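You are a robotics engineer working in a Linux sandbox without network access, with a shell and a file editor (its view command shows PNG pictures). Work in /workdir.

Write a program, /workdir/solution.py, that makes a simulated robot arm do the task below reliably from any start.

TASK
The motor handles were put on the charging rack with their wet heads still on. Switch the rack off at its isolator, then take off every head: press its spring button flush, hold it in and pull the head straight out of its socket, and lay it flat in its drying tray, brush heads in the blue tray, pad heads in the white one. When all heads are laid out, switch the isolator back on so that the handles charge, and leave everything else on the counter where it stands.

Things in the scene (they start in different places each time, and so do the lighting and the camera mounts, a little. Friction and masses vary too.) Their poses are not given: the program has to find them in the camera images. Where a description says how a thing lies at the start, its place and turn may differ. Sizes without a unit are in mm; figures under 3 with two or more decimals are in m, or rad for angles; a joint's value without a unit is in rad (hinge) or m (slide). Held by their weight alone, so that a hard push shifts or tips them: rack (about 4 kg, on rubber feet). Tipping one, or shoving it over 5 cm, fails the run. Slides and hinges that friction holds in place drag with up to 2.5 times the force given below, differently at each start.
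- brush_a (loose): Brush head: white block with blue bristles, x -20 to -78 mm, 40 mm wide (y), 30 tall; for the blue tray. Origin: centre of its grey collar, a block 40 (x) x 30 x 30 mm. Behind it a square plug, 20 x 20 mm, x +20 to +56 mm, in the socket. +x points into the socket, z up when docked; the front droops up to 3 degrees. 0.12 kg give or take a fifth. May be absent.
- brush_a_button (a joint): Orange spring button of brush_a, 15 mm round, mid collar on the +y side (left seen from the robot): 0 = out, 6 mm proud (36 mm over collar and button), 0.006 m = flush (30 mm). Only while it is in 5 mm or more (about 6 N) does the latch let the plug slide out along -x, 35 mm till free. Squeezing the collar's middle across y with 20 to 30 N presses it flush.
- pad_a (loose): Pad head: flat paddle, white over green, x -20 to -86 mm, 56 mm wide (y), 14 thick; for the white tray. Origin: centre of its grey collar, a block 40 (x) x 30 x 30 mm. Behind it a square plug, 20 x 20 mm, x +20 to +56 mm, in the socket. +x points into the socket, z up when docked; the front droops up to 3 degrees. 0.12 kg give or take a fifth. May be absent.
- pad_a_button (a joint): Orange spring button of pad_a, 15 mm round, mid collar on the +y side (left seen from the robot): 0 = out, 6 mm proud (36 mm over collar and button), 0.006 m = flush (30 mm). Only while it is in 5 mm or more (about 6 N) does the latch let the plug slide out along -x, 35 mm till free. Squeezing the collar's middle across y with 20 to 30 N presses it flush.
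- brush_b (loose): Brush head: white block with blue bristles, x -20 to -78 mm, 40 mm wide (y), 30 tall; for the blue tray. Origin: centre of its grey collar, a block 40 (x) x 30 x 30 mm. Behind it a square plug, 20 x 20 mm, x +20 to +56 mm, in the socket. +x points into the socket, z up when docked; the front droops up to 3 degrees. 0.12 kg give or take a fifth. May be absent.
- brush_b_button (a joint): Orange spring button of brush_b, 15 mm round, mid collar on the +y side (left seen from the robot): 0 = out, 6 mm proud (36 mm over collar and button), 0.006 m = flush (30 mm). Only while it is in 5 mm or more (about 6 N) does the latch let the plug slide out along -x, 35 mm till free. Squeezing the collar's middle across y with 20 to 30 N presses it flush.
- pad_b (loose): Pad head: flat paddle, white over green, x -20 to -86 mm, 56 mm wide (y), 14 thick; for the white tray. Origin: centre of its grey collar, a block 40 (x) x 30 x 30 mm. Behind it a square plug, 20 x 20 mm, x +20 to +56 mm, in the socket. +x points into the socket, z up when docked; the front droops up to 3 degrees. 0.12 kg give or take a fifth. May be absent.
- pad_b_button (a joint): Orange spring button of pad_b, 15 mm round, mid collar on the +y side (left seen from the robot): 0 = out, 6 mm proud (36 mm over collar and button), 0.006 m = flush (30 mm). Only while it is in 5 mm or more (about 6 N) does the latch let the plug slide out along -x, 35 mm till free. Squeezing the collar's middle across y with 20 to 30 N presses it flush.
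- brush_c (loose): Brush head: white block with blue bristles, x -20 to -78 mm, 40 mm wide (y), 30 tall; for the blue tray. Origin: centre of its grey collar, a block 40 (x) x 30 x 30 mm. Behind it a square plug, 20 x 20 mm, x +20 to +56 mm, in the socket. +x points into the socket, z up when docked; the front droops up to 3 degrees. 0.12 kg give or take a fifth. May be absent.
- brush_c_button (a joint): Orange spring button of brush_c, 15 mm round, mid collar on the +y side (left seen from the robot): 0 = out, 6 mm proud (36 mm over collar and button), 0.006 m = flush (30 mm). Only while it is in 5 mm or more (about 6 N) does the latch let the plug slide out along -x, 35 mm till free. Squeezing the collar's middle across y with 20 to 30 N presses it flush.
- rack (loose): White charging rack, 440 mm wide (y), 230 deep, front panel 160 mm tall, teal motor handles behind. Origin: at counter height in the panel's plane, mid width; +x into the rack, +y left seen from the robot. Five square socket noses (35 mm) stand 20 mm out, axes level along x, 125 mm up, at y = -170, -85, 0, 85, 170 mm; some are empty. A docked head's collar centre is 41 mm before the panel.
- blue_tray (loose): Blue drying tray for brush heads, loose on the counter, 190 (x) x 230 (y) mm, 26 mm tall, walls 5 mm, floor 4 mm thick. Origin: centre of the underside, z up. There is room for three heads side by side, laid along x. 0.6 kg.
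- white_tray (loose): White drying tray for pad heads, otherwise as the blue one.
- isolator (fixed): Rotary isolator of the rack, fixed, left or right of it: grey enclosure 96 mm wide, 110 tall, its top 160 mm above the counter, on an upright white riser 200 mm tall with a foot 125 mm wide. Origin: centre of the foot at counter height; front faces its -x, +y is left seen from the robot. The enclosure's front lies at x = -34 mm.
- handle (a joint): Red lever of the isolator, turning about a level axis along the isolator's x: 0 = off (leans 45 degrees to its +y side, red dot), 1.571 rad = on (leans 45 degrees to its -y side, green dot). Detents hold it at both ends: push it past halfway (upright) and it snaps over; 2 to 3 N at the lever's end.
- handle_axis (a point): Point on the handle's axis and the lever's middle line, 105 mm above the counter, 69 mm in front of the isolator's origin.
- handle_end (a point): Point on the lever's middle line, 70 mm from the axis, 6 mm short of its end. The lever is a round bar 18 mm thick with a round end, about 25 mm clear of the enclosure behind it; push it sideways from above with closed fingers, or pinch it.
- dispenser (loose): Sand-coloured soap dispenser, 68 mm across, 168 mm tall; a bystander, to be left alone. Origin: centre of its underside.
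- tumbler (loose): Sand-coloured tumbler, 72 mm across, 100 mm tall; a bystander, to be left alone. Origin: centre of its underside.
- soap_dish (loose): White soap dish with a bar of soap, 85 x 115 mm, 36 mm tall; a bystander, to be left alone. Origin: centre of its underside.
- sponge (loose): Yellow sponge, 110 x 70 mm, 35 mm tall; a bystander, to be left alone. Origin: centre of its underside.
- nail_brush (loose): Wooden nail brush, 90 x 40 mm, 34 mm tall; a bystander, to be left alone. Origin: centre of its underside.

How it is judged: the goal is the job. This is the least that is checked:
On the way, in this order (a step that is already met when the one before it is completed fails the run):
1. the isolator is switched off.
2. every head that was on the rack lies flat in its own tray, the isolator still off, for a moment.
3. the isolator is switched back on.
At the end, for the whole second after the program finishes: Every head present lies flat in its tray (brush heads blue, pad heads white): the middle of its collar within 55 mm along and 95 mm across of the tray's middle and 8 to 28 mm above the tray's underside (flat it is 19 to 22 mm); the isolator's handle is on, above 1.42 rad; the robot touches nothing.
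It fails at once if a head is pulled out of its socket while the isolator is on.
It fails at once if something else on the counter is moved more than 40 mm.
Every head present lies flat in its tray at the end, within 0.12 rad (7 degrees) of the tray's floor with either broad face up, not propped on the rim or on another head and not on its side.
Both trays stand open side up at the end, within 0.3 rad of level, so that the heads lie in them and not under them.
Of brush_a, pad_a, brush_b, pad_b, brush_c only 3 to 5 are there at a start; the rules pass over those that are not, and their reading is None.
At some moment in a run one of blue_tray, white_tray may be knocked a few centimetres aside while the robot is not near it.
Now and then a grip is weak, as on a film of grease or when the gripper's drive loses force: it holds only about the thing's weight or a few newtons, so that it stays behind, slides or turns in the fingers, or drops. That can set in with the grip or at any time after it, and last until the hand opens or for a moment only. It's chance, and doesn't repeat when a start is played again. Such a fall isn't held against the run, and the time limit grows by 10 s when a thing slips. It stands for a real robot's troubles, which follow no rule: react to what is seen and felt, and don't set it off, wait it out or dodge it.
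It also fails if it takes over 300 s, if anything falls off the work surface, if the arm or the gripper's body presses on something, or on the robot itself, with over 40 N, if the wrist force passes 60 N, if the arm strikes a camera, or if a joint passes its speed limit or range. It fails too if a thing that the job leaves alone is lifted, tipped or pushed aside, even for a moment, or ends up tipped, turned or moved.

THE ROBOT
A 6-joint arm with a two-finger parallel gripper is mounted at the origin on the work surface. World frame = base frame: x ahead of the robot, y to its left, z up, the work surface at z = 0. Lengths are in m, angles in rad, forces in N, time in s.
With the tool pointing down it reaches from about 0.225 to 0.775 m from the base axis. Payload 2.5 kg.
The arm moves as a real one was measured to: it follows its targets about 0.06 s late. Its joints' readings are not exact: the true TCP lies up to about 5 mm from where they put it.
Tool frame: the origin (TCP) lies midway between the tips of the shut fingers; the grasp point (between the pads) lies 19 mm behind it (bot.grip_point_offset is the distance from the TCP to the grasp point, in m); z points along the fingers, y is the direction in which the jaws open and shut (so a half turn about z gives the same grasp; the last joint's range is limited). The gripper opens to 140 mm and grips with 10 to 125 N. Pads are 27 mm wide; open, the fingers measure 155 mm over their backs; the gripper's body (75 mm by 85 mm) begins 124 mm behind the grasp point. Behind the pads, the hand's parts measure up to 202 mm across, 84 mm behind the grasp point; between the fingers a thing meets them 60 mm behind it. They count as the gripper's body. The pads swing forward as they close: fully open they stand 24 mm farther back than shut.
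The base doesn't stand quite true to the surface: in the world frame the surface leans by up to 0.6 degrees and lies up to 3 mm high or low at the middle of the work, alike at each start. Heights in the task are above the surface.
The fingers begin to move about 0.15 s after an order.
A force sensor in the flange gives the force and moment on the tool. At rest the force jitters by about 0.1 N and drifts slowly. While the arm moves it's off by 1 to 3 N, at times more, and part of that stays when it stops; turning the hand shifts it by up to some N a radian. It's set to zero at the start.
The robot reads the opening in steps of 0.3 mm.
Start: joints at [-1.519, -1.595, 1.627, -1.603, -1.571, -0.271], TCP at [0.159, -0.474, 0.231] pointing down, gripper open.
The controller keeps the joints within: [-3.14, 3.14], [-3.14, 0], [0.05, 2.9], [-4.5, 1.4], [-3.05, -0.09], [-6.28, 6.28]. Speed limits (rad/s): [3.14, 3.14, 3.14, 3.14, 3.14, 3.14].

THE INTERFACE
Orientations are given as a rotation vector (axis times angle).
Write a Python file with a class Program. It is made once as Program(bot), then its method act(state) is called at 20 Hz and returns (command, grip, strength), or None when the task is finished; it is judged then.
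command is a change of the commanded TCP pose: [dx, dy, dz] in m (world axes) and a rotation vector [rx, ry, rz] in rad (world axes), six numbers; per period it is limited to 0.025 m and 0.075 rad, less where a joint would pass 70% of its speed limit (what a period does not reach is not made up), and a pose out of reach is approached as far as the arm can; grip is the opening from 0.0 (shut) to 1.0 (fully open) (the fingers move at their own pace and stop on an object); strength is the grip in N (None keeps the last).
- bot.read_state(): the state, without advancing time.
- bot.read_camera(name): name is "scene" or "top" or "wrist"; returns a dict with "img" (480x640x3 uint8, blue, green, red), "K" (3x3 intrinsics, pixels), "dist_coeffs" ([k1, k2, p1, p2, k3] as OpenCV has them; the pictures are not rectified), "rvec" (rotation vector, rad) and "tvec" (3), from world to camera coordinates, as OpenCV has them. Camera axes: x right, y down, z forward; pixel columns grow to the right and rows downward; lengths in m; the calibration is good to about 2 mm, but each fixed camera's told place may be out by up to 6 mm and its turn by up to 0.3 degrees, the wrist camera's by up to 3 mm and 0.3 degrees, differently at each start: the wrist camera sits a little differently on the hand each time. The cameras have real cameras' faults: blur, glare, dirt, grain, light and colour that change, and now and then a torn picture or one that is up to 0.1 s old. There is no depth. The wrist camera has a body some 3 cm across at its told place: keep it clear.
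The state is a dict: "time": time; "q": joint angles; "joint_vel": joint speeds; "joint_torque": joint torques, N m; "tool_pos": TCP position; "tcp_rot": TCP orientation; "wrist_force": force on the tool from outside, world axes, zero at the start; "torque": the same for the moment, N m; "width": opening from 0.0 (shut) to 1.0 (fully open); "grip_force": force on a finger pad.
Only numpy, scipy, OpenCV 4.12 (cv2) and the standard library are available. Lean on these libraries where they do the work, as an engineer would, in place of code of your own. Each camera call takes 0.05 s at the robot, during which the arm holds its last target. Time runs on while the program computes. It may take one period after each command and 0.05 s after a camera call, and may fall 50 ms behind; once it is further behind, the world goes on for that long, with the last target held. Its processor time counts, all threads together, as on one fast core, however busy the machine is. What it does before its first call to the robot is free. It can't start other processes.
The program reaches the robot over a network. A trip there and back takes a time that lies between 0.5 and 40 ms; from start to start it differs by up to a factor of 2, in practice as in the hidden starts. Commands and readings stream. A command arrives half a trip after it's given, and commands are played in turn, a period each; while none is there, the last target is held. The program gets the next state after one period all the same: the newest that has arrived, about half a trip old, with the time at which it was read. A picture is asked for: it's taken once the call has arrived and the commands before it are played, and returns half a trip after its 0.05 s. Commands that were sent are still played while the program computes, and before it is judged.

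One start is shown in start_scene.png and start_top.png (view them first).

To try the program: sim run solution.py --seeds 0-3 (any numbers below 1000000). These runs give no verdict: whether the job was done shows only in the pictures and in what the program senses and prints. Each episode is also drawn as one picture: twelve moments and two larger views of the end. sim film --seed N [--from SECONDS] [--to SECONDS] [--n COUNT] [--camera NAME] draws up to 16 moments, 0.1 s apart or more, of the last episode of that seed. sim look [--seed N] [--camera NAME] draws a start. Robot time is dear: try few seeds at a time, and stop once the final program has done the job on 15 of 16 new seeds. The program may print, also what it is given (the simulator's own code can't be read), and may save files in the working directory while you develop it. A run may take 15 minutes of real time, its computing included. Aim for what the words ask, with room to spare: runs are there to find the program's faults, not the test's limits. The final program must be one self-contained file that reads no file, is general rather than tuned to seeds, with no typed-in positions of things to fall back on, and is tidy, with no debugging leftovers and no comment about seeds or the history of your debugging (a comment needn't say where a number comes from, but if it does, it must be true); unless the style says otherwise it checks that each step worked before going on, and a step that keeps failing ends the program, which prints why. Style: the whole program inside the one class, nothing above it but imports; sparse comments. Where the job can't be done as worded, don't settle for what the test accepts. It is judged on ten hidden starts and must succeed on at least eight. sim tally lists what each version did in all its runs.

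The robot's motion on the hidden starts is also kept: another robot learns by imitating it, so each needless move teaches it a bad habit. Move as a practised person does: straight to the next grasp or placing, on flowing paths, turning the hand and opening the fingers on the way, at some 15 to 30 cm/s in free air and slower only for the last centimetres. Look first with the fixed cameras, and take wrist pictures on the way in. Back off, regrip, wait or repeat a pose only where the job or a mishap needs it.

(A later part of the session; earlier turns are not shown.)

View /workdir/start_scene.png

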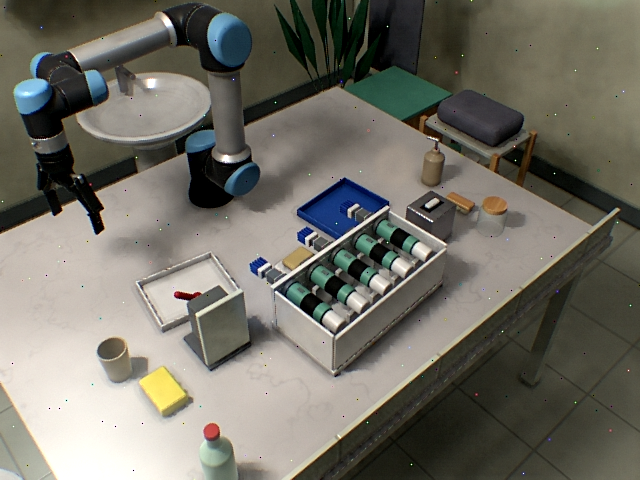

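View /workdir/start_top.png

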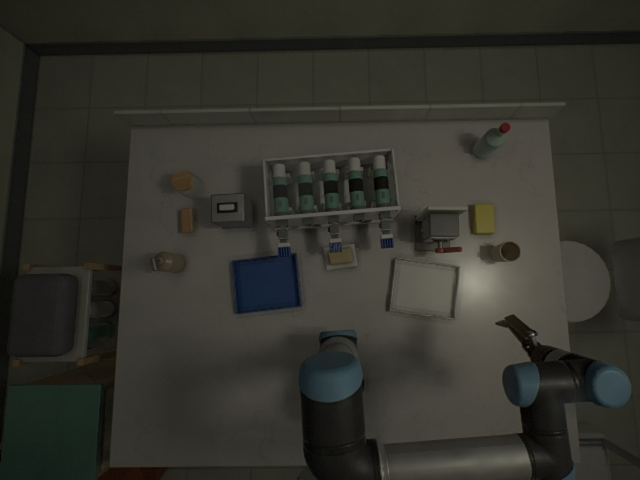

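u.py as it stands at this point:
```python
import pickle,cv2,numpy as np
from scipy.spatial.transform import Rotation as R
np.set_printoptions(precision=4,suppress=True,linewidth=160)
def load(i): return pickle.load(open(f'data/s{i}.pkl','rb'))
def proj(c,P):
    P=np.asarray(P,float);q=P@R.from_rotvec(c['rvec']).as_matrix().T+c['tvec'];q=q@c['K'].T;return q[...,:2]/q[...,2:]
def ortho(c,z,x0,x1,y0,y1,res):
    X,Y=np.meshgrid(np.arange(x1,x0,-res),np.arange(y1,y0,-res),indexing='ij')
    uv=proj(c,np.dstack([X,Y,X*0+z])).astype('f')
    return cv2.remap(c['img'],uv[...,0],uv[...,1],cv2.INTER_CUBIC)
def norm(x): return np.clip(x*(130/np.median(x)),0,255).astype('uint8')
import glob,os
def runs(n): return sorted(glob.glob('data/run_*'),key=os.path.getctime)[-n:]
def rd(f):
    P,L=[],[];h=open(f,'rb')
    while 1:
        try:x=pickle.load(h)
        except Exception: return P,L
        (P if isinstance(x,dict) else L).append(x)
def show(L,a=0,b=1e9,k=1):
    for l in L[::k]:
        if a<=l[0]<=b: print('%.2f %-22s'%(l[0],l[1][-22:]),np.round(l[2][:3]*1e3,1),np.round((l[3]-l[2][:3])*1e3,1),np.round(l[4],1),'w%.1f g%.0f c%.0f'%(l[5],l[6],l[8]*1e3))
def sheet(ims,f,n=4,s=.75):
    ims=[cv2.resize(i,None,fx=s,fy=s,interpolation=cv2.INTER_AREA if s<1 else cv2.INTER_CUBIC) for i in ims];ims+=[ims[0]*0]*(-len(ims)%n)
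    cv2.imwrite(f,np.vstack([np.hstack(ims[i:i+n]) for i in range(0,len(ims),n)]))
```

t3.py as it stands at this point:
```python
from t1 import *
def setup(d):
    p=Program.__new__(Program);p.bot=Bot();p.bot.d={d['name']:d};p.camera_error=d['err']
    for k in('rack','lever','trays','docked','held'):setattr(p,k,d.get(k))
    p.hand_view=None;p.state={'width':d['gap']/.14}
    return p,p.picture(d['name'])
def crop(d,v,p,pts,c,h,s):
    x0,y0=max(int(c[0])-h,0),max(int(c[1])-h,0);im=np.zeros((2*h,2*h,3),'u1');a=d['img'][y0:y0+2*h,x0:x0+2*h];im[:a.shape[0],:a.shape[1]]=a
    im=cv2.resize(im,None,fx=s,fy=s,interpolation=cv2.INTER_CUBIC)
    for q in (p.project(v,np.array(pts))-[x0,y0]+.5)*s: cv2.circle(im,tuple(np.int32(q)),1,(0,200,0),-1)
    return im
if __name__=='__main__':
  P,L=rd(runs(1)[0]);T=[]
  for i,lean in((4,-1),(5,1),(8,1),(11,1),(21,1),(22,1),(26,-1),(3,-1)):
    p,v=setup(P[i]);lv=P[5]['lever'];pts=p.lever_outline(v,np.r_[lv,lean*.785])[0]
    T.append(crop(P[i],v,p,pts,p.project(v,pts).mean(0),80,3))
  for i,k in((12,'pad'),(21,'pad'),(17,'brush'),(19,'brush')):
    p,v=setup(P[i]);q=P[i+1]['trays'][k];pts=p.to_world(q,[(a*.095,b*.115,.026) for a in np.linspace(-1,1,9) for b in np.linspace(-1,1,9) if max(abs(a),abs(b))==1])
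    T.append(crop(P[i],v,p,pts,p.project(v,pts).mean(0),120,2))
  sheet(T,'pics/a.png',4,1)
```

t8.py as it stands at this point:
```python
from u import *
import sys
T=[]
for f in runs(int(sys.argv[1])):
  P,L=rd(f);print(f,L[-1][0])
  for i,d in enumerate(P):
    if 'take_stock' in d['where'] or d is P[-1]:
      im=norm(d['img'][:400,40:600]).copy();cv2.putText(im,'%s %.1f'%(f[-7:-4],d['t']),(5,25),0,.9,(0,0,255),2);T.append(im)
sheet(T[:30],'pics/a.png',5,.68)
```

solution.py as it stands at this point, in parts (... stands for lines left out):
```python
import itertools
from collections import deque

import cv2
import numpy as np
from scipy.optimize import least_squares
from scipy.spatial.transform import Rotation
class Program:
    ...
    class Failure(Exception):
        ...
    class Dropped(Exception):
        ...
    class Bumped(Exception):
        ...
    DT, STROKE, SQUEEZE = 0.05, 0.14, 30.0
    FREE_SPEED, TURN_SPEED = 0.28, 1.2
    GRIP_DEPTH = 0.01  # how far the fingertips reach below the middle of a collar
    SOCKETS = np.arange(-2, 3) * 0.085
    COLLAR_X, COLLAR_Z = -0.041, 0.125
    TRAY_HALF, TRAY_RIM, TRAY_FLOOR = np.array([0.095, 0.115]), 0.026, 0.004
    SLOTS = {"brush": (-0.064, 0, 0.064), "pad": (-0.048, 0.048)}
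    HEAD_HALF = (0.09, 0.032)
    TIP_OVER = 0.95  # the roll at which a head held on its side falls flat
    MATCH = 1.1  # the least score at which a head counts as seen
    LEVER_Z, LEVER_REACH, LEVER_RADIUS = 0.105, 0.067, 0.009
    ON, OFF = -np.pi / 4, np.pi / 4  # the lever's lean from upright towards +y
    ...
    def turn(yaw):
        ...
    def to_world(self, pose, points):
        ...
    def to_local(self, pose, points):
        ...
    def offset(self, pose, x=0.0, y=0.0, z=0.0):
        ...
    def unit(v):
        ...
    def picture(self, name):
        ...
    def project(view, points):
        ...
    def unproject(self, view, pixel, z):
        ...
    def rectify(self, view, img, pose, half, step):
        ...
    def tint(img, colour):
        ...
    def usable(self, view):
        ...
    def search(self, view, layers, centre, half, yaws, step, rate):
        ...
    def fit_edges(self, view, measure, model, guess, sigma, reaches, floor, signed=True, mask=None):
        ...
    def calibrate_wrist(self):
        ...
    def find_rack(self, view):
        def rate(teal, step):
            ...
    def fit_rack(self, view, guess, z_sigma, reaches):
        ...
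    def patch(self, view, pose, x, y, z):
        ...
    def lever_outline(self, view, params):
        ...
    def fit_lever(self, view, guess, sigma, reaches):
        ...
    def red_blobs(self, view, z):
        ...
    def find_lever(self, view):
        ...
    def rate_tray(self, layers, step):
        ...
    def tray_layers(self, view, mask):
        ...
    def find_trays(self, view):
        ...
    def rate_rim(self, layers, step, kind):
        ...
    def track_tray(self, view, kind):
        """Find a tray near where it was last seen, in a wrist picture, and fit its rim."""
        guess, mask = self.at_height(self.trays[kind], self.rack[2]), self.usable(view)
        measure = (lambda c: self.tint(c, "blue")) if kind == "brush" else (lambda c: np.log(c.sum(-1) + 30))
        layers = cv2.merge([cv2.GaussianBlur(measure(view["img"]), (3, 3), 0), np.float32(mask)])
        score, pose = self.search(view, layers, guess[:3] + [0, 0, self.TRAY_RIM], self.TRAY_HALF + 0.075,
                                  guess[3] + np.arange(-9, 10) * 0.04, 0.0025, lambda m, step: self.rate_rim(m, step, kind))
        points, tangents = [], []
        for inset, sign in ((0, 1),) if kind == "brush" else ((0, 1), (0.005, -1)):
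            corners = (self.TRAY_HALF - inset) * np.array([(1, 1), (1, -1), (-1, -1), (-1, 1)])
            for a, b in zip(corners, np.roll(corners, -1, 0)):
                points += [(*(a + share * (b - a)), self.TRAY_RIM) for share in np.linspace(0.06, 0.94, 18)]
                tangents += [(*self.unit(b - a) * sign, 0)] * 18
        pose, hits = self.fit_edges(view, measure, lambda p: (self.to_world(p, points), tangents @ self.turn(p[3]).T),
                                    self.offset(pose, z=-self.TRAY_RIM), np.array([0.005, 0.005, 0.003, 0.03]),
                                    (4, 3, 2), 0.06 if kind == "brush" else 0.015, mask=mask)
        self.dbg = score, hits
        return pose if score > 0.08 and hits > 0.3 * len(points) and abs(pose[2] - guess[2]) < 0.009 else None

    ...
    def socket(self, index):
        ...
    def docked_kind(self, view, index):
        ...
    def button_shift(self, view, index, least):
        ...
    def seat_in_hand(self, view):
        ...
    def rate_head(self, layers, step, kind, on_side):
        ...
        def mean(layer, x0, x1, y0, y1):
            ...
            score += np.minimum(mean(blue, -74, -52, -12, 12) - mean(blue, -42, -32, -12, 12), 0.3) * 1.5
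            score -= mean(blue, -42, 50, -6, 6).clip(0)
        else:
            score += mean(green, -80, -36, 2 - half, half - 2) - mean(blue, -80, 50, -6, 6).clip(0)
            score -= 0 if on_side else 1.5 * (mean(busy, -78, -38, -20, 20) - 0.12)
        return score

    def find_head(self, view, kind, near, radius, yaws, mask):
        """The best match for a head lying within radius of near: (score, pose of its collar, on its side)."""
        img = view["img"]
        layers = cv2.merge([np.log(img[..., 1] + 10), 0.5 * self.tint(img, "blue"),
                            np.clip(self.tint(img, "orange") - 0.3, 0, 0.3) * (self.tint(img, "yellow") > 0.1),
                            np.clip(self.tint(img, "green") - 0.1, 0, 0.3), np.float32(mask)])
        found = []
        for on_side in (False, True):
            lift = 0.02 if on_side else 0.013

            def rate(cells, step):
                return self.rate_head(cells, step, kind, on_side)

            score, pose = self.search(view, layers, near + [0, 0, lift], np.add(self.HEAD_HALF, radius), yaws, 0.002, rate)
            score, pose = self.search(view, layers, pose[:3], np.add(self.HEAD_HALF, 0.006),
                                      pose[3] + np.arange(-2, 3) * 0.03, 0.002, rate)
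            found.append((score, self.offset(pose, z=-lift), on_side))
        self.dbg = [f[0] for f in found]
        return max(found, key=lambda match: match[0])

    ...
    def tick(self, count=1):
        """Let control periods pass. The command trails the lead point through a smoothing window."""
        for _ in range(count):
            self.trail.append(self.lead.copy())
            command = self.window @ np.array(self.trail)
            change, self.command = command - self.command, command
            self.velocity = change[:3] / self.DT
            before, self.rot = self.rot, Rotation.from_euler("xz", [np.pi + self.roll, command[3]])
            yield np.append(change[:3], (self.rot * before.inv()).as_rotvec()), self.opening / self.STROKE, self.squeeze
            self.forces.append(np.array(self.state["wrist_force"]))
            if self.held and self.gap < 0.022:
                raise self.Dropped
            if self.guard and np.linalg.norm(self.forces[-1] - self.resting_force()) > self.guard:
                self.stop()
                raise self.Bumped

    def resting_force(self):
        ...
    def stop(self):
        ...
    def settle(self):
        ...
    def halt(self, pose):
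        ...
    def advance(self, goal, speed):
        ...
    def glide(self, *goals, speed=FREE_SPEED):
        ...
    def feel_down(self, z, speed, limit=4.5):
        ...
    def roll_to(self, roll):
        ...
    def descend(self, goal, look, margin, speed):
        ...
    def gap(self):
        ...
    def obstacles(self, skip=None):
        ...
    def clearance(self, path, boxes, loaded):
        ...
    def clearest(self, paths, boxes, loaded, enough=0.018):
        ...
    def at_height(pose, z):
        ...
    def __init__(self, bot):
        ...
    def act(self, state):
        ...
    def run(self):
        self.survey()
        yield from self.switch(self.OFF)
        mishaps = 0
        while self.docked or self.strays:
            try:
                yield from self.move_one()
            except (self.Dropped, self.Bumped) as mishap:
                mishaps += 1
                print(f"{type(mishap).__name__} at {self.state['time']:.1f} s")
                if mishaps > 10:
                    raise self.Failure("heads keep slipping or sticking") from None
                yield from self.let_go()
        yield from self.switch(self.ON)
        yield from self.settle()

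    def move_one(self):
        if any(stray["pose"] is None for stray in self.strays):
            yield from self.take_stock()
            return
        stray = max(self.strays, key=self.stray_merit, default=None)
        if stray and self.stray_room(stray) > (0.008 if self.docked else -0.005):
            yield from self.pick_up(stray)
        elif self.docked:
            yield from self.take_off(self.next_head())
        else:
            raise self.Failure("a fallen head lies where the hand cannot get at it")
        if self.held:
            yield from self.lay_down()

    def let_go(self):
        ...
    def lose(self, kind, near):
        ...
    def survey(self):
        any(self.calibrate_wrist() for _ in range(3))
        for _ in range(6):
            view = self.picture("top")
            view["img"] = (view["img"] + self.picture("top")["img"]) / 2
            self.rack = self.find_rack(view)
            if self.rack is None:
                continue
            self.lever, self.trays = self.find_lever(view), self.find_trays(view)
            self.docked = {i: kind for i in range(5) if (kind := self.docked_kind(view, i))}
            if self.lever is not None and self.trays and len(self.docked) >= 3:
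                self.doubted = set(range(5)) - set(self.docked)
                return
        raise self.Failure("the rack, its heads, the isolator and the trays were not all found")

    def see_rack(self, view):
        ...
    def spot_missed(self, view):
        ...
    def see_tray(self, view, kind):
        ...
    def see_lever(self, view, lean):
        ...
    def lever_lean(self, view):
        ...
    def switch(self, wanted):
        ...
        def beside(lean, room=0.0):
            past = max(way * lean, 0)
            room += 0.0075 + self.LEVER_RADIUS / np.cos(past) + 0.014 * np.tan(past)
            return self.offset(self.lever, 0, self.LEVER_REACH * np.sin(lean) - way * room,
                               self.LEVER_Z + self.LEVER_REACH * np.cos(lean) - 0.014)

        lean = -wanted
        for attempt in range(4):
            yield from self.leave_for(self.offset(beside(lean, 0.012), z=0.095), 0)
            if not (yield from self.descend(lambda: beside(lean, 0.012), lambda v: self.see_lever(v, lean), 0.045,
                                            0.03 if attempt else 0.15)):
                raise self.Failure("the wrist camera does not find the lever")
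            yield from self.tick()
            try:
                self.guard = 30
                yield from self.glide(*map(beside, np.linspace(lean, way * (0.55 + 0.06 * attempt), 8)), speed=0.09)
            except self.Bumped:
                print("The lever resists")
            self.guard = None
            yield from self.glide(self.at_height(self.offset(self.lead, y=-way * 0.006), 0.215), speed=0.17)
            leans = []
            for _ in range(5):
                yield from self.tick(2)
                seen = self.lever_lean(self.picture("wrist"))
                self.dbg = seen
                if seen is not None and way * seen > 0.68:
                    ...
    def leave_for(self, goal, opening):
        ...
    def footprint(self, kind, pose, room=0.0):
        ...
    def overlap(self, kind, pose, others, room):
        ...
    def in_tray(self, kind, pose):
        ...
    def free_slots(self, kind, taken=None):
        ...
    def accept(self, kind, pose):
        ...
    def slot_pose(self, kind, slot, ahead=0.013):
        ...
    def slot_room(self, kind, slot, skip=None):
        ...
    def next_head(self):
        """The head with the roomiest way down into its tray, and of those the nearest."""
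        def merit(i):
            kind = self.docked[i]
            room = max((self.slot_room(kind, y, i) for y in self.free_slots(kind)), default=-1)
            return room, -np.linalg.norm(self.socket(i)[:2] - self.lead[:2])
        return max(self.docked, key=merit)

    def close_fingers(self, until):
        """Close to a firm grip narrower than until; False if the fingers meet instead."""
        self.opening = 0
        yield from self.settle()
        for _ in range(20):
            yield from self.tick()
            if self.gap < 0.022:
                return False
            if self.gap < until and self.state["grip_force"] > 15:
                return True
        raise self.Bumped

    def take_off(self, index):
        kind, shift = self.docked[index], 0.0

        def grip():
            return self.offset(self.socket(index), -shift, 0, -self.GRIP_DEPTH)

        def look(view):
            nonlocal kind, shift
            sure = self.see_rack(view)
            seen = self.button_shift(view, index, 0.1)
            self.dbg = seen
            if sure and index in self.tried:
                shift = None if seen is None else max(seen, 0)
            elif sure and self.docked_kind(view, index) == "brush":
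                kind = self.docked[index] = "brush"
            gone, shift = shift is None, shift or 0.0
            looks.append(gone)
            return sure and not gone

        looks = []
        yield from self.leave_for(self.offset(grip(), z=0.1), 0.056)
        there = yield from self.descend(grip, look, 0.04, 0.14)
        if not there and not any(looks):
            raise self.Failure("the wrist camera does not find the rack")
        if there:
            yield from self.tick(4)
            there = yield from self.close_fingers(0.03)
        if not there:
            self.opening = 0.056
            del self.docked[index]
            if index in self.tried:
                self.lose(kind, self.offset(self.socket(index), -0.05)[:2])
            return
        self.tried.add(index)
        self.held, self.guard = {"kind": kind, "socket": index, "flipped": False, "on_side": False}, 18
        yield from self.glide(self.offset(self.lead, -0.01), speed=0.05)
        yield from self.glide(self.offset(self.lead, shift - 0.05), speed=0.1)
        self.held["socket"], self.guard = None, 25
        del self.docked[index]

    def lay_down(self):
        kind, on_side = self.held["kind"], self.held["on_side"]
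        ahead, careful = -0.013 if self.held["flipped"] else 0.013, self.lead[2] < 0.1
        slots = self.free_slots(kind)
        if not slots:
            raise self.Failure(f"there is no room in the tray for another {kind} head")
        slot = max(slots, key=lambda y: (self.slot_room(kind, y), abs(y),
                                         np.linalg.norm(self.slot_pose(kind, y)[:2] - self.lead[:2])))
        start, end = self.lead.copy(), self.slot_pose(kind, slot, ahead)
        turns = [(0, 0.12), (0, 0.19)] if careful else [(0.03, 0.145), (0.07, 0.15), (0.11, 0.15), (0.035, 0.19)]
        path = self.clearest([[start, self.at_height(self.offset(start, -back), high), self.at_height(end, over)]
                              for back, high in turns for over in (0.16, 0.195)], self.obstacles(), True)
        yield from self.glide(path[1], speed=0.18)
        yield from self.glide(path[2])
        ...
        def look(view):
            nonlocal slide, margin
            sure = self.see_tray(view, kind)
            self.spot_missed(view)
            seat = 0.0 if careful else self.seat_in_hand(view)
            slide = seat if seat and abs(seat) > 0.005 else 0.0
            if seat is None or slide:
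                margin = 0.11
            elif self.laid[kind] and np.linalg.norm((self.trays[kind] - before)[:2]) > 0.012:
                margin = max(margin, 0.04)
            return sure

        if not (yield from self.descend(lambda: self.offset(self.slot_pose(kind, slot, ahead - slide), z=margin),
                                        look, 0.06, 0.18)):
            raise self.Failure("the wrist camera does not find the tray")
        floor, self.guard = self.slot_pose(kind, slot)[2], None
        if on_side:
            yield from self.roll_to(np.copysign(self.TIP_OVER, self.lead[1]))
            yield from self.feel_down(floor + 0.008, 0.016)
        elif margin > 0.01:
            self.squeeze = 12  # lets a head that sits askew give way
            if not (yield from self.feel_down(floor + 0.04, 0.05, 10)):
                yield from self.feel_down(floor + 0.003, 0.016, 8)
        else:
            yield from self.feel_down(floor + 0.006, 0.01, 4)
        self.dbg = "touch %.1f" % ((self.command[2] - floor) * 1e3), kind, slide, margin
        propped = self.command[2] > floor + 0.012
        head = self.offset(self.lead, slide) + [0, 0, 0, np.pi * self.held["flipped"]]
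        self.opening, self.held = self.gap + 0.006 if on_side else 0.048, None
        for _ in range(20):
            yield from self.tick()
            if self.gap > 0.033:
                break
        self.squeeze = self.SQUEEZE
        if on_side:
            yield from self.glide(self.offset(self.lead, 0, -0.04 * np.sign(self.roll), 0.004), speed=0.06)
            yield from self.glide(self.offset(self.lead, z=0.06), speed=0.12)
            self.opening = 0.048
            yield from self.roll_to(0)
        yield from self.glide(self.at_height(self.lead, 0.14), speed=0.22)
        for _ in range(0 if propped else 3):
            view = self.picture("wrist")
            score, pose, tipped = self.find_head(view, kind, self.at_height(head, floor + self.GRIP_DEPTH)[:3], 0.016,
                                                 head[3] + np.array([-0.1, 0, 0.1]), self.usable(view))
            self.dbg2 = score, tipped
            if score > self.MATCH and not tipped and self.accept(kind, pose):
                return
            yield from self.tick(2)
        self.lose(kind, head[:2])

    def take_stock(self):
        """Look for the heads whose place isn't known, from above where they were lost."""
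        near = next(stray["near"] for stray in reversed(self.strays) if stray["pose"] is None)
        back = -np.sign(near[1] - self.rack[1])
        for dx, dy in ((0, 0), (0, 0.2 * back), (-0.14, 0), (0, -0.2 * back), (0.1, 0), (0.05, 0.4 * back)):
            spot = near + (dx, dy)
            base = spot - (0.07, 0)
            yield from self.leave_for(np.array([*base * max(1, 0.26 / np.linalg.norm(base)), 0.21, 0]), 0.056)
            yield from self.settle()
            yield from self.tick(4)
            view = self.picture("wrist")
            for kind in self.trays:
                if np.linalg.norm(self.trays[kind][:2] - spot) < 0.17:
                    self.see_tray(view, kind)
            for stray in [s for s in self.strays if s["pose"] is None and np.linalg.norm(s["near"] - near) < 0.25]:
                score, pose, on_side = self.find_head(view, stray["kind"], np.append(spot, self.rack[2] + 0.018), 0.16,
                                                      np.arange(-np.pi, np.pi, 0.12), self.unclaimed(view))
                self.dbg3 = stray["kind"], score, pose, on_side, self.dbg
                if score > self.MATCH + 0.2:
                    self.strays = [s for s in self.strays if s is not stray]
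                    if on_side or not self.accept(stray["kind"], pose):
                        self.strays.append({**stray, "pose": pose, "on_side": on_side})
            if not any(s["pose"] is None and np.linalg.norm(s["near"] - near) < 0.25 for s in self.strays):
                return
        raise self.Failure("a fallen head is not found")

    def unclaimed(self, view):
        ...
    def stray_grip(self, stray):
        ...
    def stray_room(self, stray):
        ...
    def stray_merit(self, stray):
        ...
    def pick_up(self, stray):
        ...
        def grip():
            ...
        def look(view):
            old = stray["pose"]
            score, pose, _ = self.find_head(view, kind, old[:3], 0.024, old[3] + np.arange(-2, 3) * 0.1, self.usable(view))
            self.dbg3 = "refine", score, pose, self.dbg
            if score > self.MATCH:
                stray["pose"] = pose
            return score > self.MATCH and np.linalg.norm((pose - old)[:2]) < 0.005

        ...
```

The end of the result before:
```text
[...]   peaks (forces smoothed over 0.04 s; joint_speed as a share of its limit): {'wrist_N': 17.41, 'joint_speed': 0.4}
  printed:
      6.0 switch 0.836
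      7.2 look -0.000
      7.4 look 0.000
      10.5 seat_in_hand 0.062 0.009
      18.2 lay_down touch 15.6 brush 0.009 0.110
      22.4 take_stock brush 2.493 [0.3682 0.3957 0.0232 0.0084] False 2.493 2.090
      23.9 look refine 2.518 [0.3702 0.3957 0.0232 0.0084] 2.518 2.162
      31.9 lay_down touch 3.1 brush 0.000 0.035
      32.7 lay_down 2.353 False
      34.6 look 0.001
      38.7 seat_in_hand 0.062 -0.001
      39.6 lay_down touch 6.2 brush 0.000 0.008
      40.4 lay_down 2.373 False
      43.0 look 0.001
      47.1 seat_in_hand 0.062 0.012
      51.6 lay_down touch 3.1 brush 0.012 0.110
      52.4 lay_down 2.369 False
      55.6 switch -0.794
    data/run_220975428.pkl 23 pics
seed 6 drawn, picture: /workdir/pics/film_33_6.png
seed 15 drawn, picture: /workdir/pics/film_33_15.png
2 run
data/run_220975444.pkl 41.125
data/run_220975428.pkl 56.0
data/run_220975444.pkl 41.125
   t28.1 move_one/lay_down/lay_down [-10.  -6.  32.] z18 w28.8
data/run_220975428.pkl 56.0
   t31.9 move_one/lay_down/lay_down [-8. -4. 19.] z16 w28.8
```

```bash
cd /workdir; python3 -c "
from u import *
T=[]
for f in runs(2):
  P,L=rd(f)
  for d in P:
    if 'take_stock' in d['where'] or 'lay_down' in d['where']:
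      im=norm(d['img'][90:350,160:420]).copy();cv2.putText(im,'%.1f'%(d['t']),(5,25),0,.7,(0,0,255),2);T.append(im);print(d['t'],d['trays']['brush'])
sheet(T,'pics/a.png',5,1.45)"
```

View /workdir/pics/a.png

```text
9.7417 [0.3096 0.3138 0.     0.45  ]
9.9083 [0.3158 0.3185 0.0041 0.4511]
18.975 [0.3156 0.3185 0.0041 0.4505]
24.675 [0.3168 0.3188 0.0039 0.4492]
24.8417 [0.3208 0.3449 0.0029 0.4582]
28.9083 [0.3211 0.3446 0.0037 0.4582]
34.15 [0.3211 0.3446 0.0037 0.4582]
35.9167 [0.3216 0.3448 0.0035 0.4596]
10.475 [0.3434 0.3706 0.     0.195 ]
22.3917 [0.351  0.3627 0.0038 0.1974]
28.6 [0.3518 0.3627 0.0031 0.1956]
32.725 [0.3504 0.3624 0.0032 0.1944]
38.6583 [0.3504 0.3624 0.0032 0.1944]
40.3833 [0.3509 0.3625 0.0035 0.1964]
47.1167 [0.3509 0.3625 0.0035 0.1964]
52.3917 [0.3509 0.3624 0.0035 0.197 ]
```

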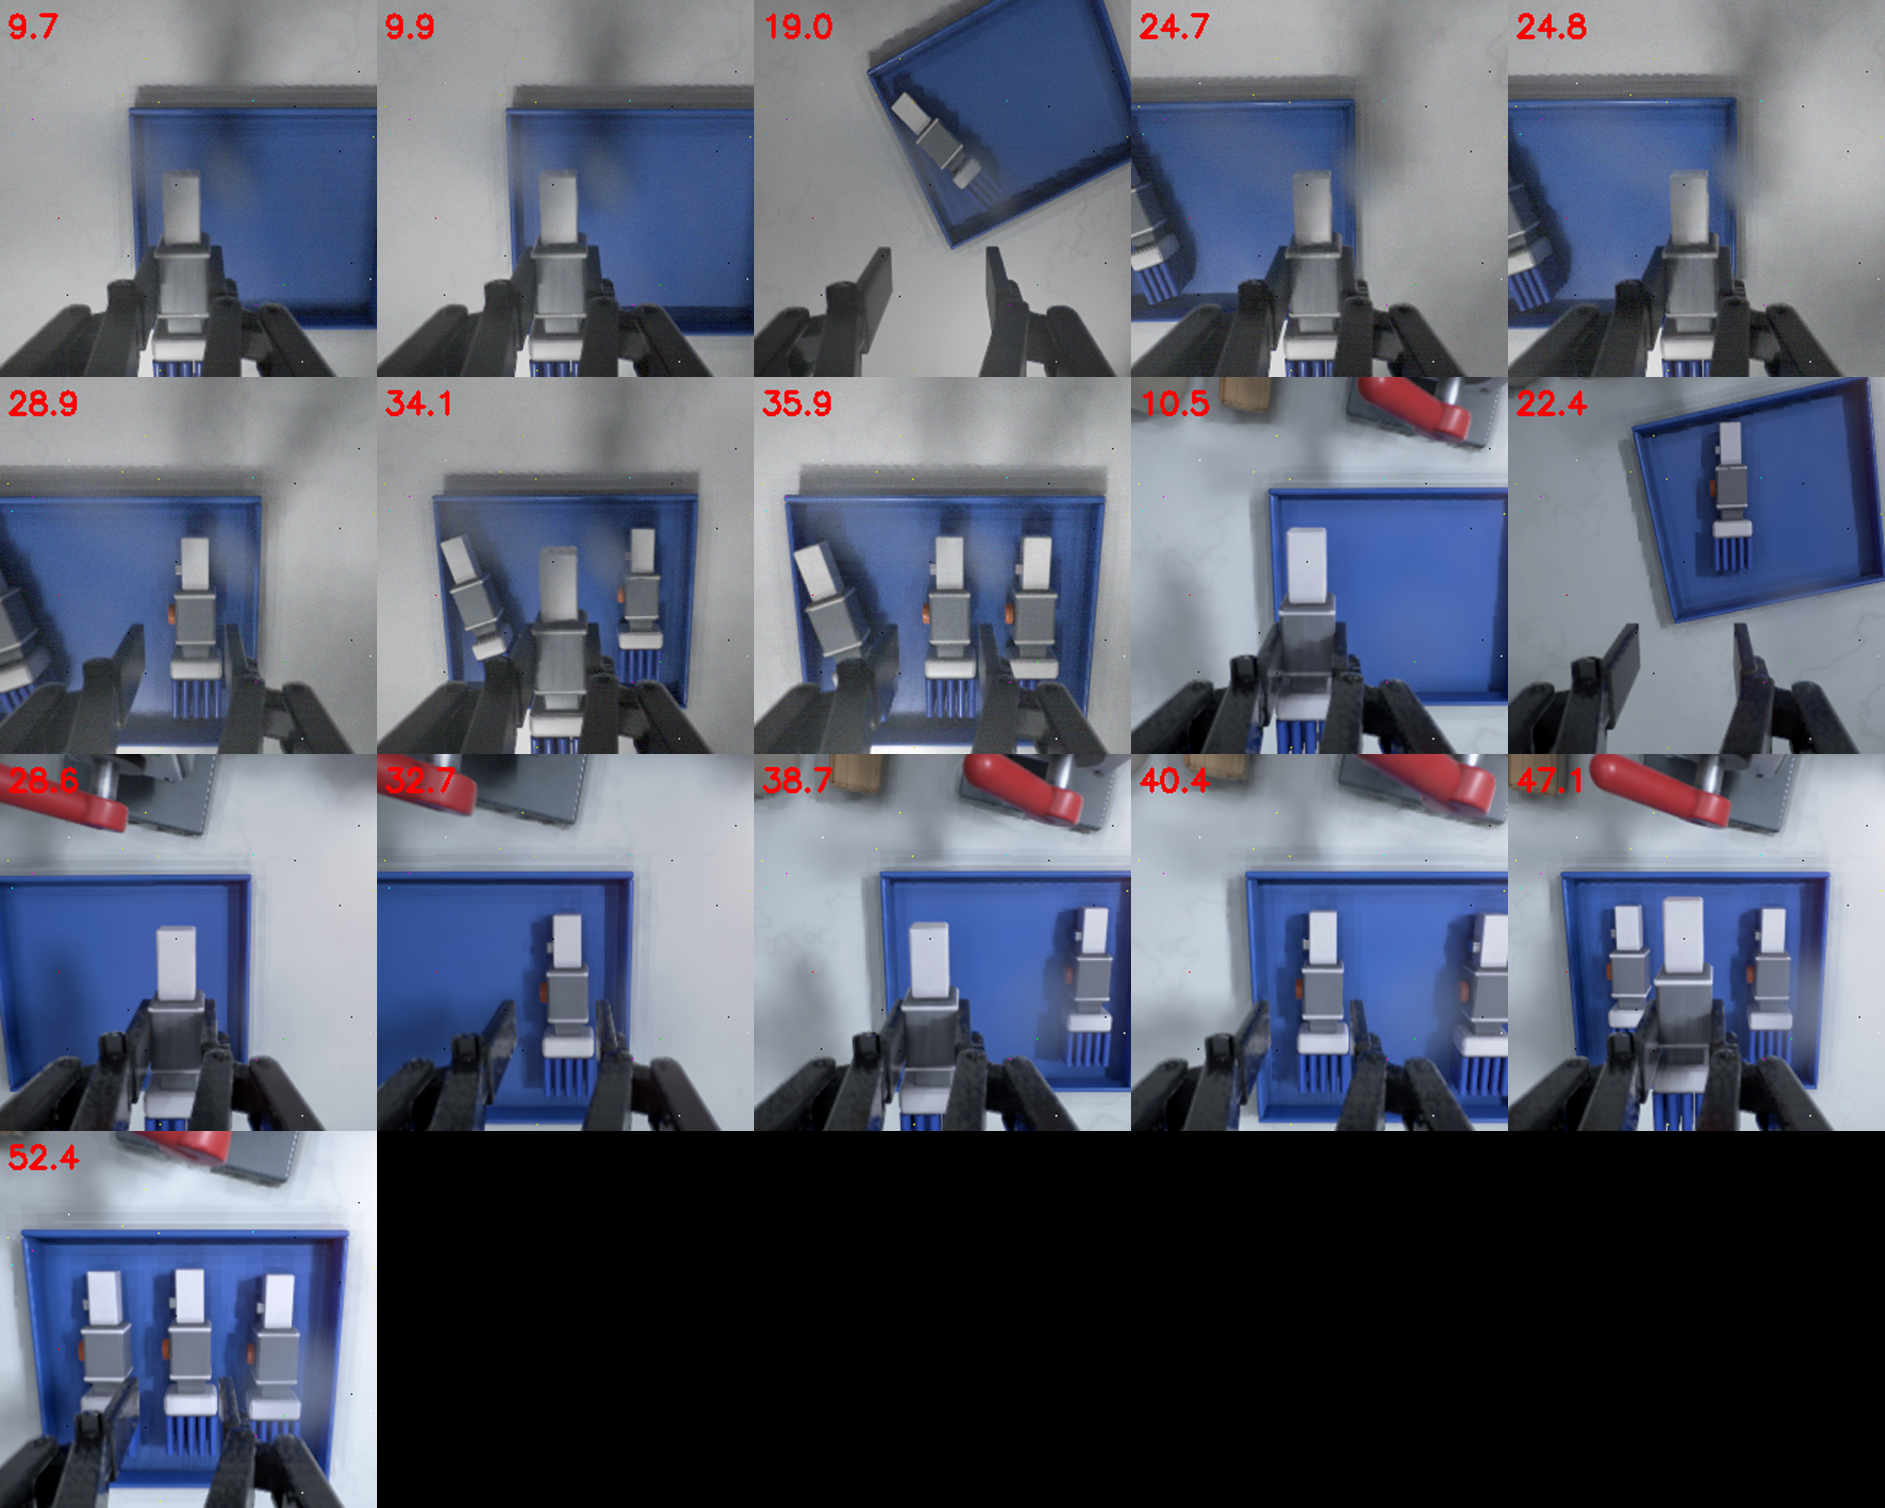

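```bash
cd /workdir; python3 - <<'E'
def rep(a,b):
    global s
    assert a in s,a
    s=s.replace(a,b)
s=open('heads.py').read()
a=s.index("    def find_head")
s=s[:a]+'''    def find_head(self, view, kind, near, radius, yaws, mask, sides=(False, True)):
        """The best match for a head lying within radius of near, as (score, pose of its collar)."""
        img = view["img"]
        layers = cv2.merge([np.log(img[..., 1] + 10), 0.5 * self.tint(img, "blue"),
                            np.clip(self.tint(img, "orange") - 0.3, 0, 0.3) * (self.tint(img, "yellow") > 0.1),
                            np.clip(self.tint(img, "green") - 0.1, 0, 0.3), np.float32(mask)])
        found = []
        for on_side in sides:
            lift = 0.02 if on_side else 0.013
            rate = functools.partial(self.rate_head, kind=kind, on_side=on_side)
            score, pose = self.search(view, layers, near + [0, 0, lift], np.add(self.HEAD_HALF, radius), yaws, 0.002, rate)
            score, pose = self.search(view, layers, pose[:3], np.add(self.HEAD_HALF, 0.006),
                                      pose[3] + np.arange(-2, 3) * 0.03, 0.002, rate)
            found.append((score, self.offset(pose, z=-lift)))
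        return max(found, key=lambda match: match[0])

    def lies_on_side(self, view, kind, pose):
        """A flat head shows its button beside the collar. A brush may rest on its button and hide it."""
        def orange(y, z, rank=85):
            return np.percentile(self.tint(self.patch(view, pose, (-0.008, 0.008), y, z), "orange"), rank)

        grey = orange((-0.014, 0.014), 0.015, 15)
        top, beside = orange((-0.006, 0.006), 0.018), max(orange((0.014, 0.026), 0.003), orange((-0.026, -0.014), 0.003))
        self.dbg = top - grey, beside - grey
        if max(top, beside) - grey > 0.14:
            return top > beside
        return kind == "brush"

'''
rep("lambda m, step: self.rate_rim(m, step, kind))","rate)")
rep("        score, pose = self.search(view, layers, guess[:3] + [0, 0, self.TRAY_RIM]","        rate = functools.partial(self.rate_rim, kind=kind)\n        score, pose = self.search(view, layers, guess[:3] + [0, 0, self.TRAY_RIM]")
open('heads.py','w').write(s)
s=open('head.py').read();rep("import itertools","import functools\nimport itertools");open('head.py','w').write(s)
s=open('motion.py').read()
rep('''            if self.guard and np.linalg.norm(self.forces[-1] - self.resting_force()) > self.guard:
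''','''            latched = self.held and self.held["socket"] is not None and self.gap > 0.032
            if latched or (self.guard and np.linalg.norm(self.forces[-1] - self.resting_force()) > self.guard):
''')
open('motion.py','w').write(s)
s=open('task.py').read()
rep('''        mishaps = 0
        while self.docked or self.strays:
            try:
''','''        steps = 0
        while self.docked or self.strays:
            steps += 1
            if steps > 30:
                raise self.Failure("heads keep slipping, sticking or landing badly")
            try:
''')
rep('''                mishaps += 1
''','')
rep('''                if mishaps > 10:
                    raise self.Failure("heads keep slipping or sticking") from None
''','')
rep('''(view["img"] + self.picture("top")["img"]) / 2''','''np.median([view["img"], self.picture("top")["img"], self.picture("top")["img"]], axis=0)''')
rep('''            if not (yield from self.descend(lambda: beside(lean, 0.012), lambda v: self.see_lever(v, lean), 0.045,
                                            0.03 if attempt else 0.15)):
                raise self.Failure("the wrist camera does not find the lever")
            yield from self.tick()
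            try:
                self.guard = 30
''','''            try:
                self.guard = 15
                if not (yield from self.descend(lambda: beside(lean, 0.012), lambda v: self.see_lever(v, lean), 0.045,
                                                0.025 if attempt else 0.15)):
                    raise self.Failure("the wrist camera does not find the lever")
                yield from self.tick()
                self.guard = 35
''')
rep('''                yield from self.tick(2)
                seen = self.lever_lean''','''                seen = self.lever_lean''')
rep('''[seen]
''','''[seen]
                yield from self.tick(3)
''')
rep("way * seen > 0.68","way * seen > 0.72")
a=s.index("    def close_fingers");b=s.index("        looks = []")
s=s[:a]+'''    def close_fingers(self, until):
        """Close to a firm grip narrower than until, regripping if it is feeble; False if the fingers meet."""
        for _ in range(3):
            self.opening = 0
            yield from self.settle()
            for _ in range(12):
                yield from self.tick()
                if self.gap < 0.022:
                    return False
                if self.gap < until and self.state["grip_force"] > 15:
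                    return True
            print("The grip is feeble")
            self.opening = 0.056
            yield from self.tick(6)
        raise self.Bumped

    def take_off(self, index):
        kind, shift = self.docked[index], 0.0

        def grip():
            return self.offset(self.socket(index), -shift, 0, -self.GRIP_DEPTH)

        def look(view):
            nonlocal kind, shift, gone
            if not self.see_rack(view):
                return False
            if index in self.tried:
                seen = self.button_shift(view, index, 0.1)
                self.dbg = seen
                gone, shift = seen is None, max(seen or 0.0, 0.0)
            elif self.docked_kind(view, index) == "brush":
                kind = self.docked[index] = "brush"
            return not gone

'''+s[b+len("        looks = []\n"):]
rep("kind, shift = self.docked[index], 0.0","kind, shift, gone = self.docked[index], 0.0, False")
rep("not any(looks)","not gone")
rep("shift - 0.05), speed=0.1)","shift - 0.046), speed=0.1)")
rep("self.held[\"socket\"], self.guard = None, 25","self.held[\"socket\"], self.guard = None, 25")
rep('''        slot = max(slots, key=lambda y: (self.slot_room(kind, y), abs(y),
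                                         np.linalg.norm(self.slot_pose(kind, y)[:2] - self.lead[:2])))''','''        slot = max(slots, key=lambda y: (self.slot_room(kind, y), (1 if on_side else -1)
                                         * np.linalg.norm(self.slot_pose(kind, y)[:2] - self.rack[:2])))''')
rep('''score, pose, tipped = self.find_head(view, kind, self.at_height(head, floor + self.GRIP_DEPTH)[:3], 0.016,
                                                 head[3] + np.array([-0.1, 0, 0.1]), self.usable(view))
            self.dbg2 = score, tipped
            if score > self.MATCH and not tipped and self.accept(kind, pose):''','''score, pose = self.find_head(view, kind, self.at_height(head, floor + self.GRIP_DEPTH)[:3], 0.016,
                                         head[3] + np.array([-0.1, 0, 0.1]), self.usable(view), sides=(False,))
            self.dbg2 = score
            if score > self.MATCH and self.accept(kind, pose):''')
rep("propped = self.command[2] > floor + 0.012","doubtful = on_side or self.command[2] > floor + 0.012")
rep("0 if propped else 3","0 if doubtful else 3")
rep("), 0.21, 0]), 0.056)","), 0.225, 0]), 0.056)")
rep('''score, pose, on_side = self.find_head(view, stray["kind"], np.append(spot, self.rack[2] + 0.018), 0.16,
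                                                      np.arange(-np.pi, np.pi, 0.12), self.unclaimed(view))
                self.dbg3 = stray["kind"], score, pose, on_side, self.dbg
''','''score, pose = self.find_head(view, stray["kind"], np.append(spot, self.rack[2] + 0.018), 0.16,
                                             np.arange(-np.pi, np.pi, 0.12), self.unclaimed(view))
                on_side = self.lies_on_side(view, stray["kind"], pose)
                self.dbg3 = stray["kind"], score, pose, on_side, self.dbg
''')
rep("score, pose, _ = self.find_head(view, kind, old","score, pose = self.find_head(view, kind, old")
rep('''            self.dbg3 = "refine", score, pose, self.dbg
            if score > self.MATCH:
                stray["pose"] = pose
''','''            if score > self.MATCH:
                stray["pose"], stray["on_side"] = pose, self.lies_on_side(view, kind, pose)
            self.dbg3 = "refine", score, pose, stray["on_side"], self.dbg
''')
open('task.py','w').write(s)
E
cat > mk.sh <<'E'
cat head.py vision.py heads.py motion.py task.py > full.py; grep -v 'self\.dbg' full.py > solution.py; cat full.py devtail.py > dev.py
sed 's/^DROPS=0/DROPS=3/' dev.py > devdrop.py
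sed 's/^SIDE=0/SIDE=1/' dev.py > devside.py
E
sh mk.sh; cat > t9.py <<'E'
from t3 import *
for f in runs(8):
  P,L=rd(f)
  for i,d in enumerate(P):
    if 'take_stock' in d['where'] and i+1<len(P):
      p,v=setup(d);s=d['strays'][-1];c=d['cmd'][:3]+[.07,0,0];c[2]=.02
      sc,q=p.find_head(v,s['kind'],c,.16,np.arange(-3.14,3.14,.12),p.usable(v));print(f[-7:-4],'%.1f'%d['t'],s['kind'],'%.2f'%sc,p.lies_on_side(v,s['kind'],q),np.round(p.dbg,2))
E
python3 t9.py; sim run devside.py --seeds 6,13
```

```text
155 9.4 brush 2.07 True [0.04 0.08]
155 19.2 brush 2.31 False [0.03 0.4 ]
155 27.8 brush 2.17 False [0.04 0.53]
155 43.2 brush 2.17 False [0.03 0.56]
157 10.8 brush 2.16 True [0.64 0.1 ]
157 19.2 pad 2.48 False [0.   0.53]
157 28.4 pad 2.44 False [0.   0.53]
232 10.0 brush 2.13 False [0.01 0.47]
232 16.6 brush 2.02 False [0.01 0.51]
232 40.8 pad 1.14 False [0.01 0.46]
232 42.5 pad 1.16 False [0.02 0.15]
232 44.3 pad 1.23 False [0.02 0.34]
235 9.4 brush 1.52 True [0.73 0.04]
235 11.1 brush 1.25 True [0.02 0.02]
235 20.0 brush 2.48 False [0.01 0.73]
235 28.9 brush 2.37 False [0.01 0.41]
235 36.0 brush 2.18 False [0.03 0.37]
395 18.4 brush 2.01 False [0.04 0.51]
381 18.8 brush 2.31 False [0.01 0.67]
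444 19.0 brush 1.82 True [ 0.03 -0.07]
428 22.4 brush 2.50 False [0.01 0.74]
seed 6: ran (53.37 s, 0.85 s of it while the program computed)
  peaks (forces smoothed over 0.04 s; joint_speed as a share of its limit): {'wrist_N': 14.91, 'joint_speed': 0.45}
  printed:
      4.3 switch 0.811
      9.9 seat_in_hand 0.058 0.007
      10.0 seat_in_hand 0.058 0.007
      17.8 lay_down touch 15.6 brush 0.007 0.110
      22.1 take_stock brush 1.900 [0.3326 0.3788 0.0212 0.1884] False 0.028 0.505
      23.7 look refine 2.235 [0.331  0.3765 0.0212 0.2184] False 0.038 0.383
      31.8 lay_down touch 3.1 brush 0.000 0.035
      32.6 lay_down 1.838
      37.3 seat_in_hand 0.059 -0.002
      38.3 lay_down touch 6.2 brush 0.000 0.008
      39.1 lay_down 1.913
      44.8 seat_in_hand 0.055 -0.002
      45.7 lay_down touch 6.2 brush 0.000 0.008
      46.5 lay_down 1.956
      51.5 switch -0.802
    data/run_221182446.pkl 25 pics
seed 13: stopped at 17.26 s: the arm or the gripper's body pressed on something with over 40 N (gripper body/arm wrist3 on brush_b_c2) (17.26 s, 0.12 s of it while the program computed)
  peaks (forces smoothed over 0.04 s; joint_speed as a share of its limit): {'wrist_N': 41.35, 'joint_speed': 0.39}
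  printed:
      6.2 switch 0.852
      12.0 seat_in_hand 0.062 -0.002
      16.5 lay_down touch 24.0 brush 0.000 0.060
seed 6 drawn, picture: /workdir/pics/film_35_6.png
seed 13 drawn, picture: /workdir/pics/film_35_13.png
2 run
```

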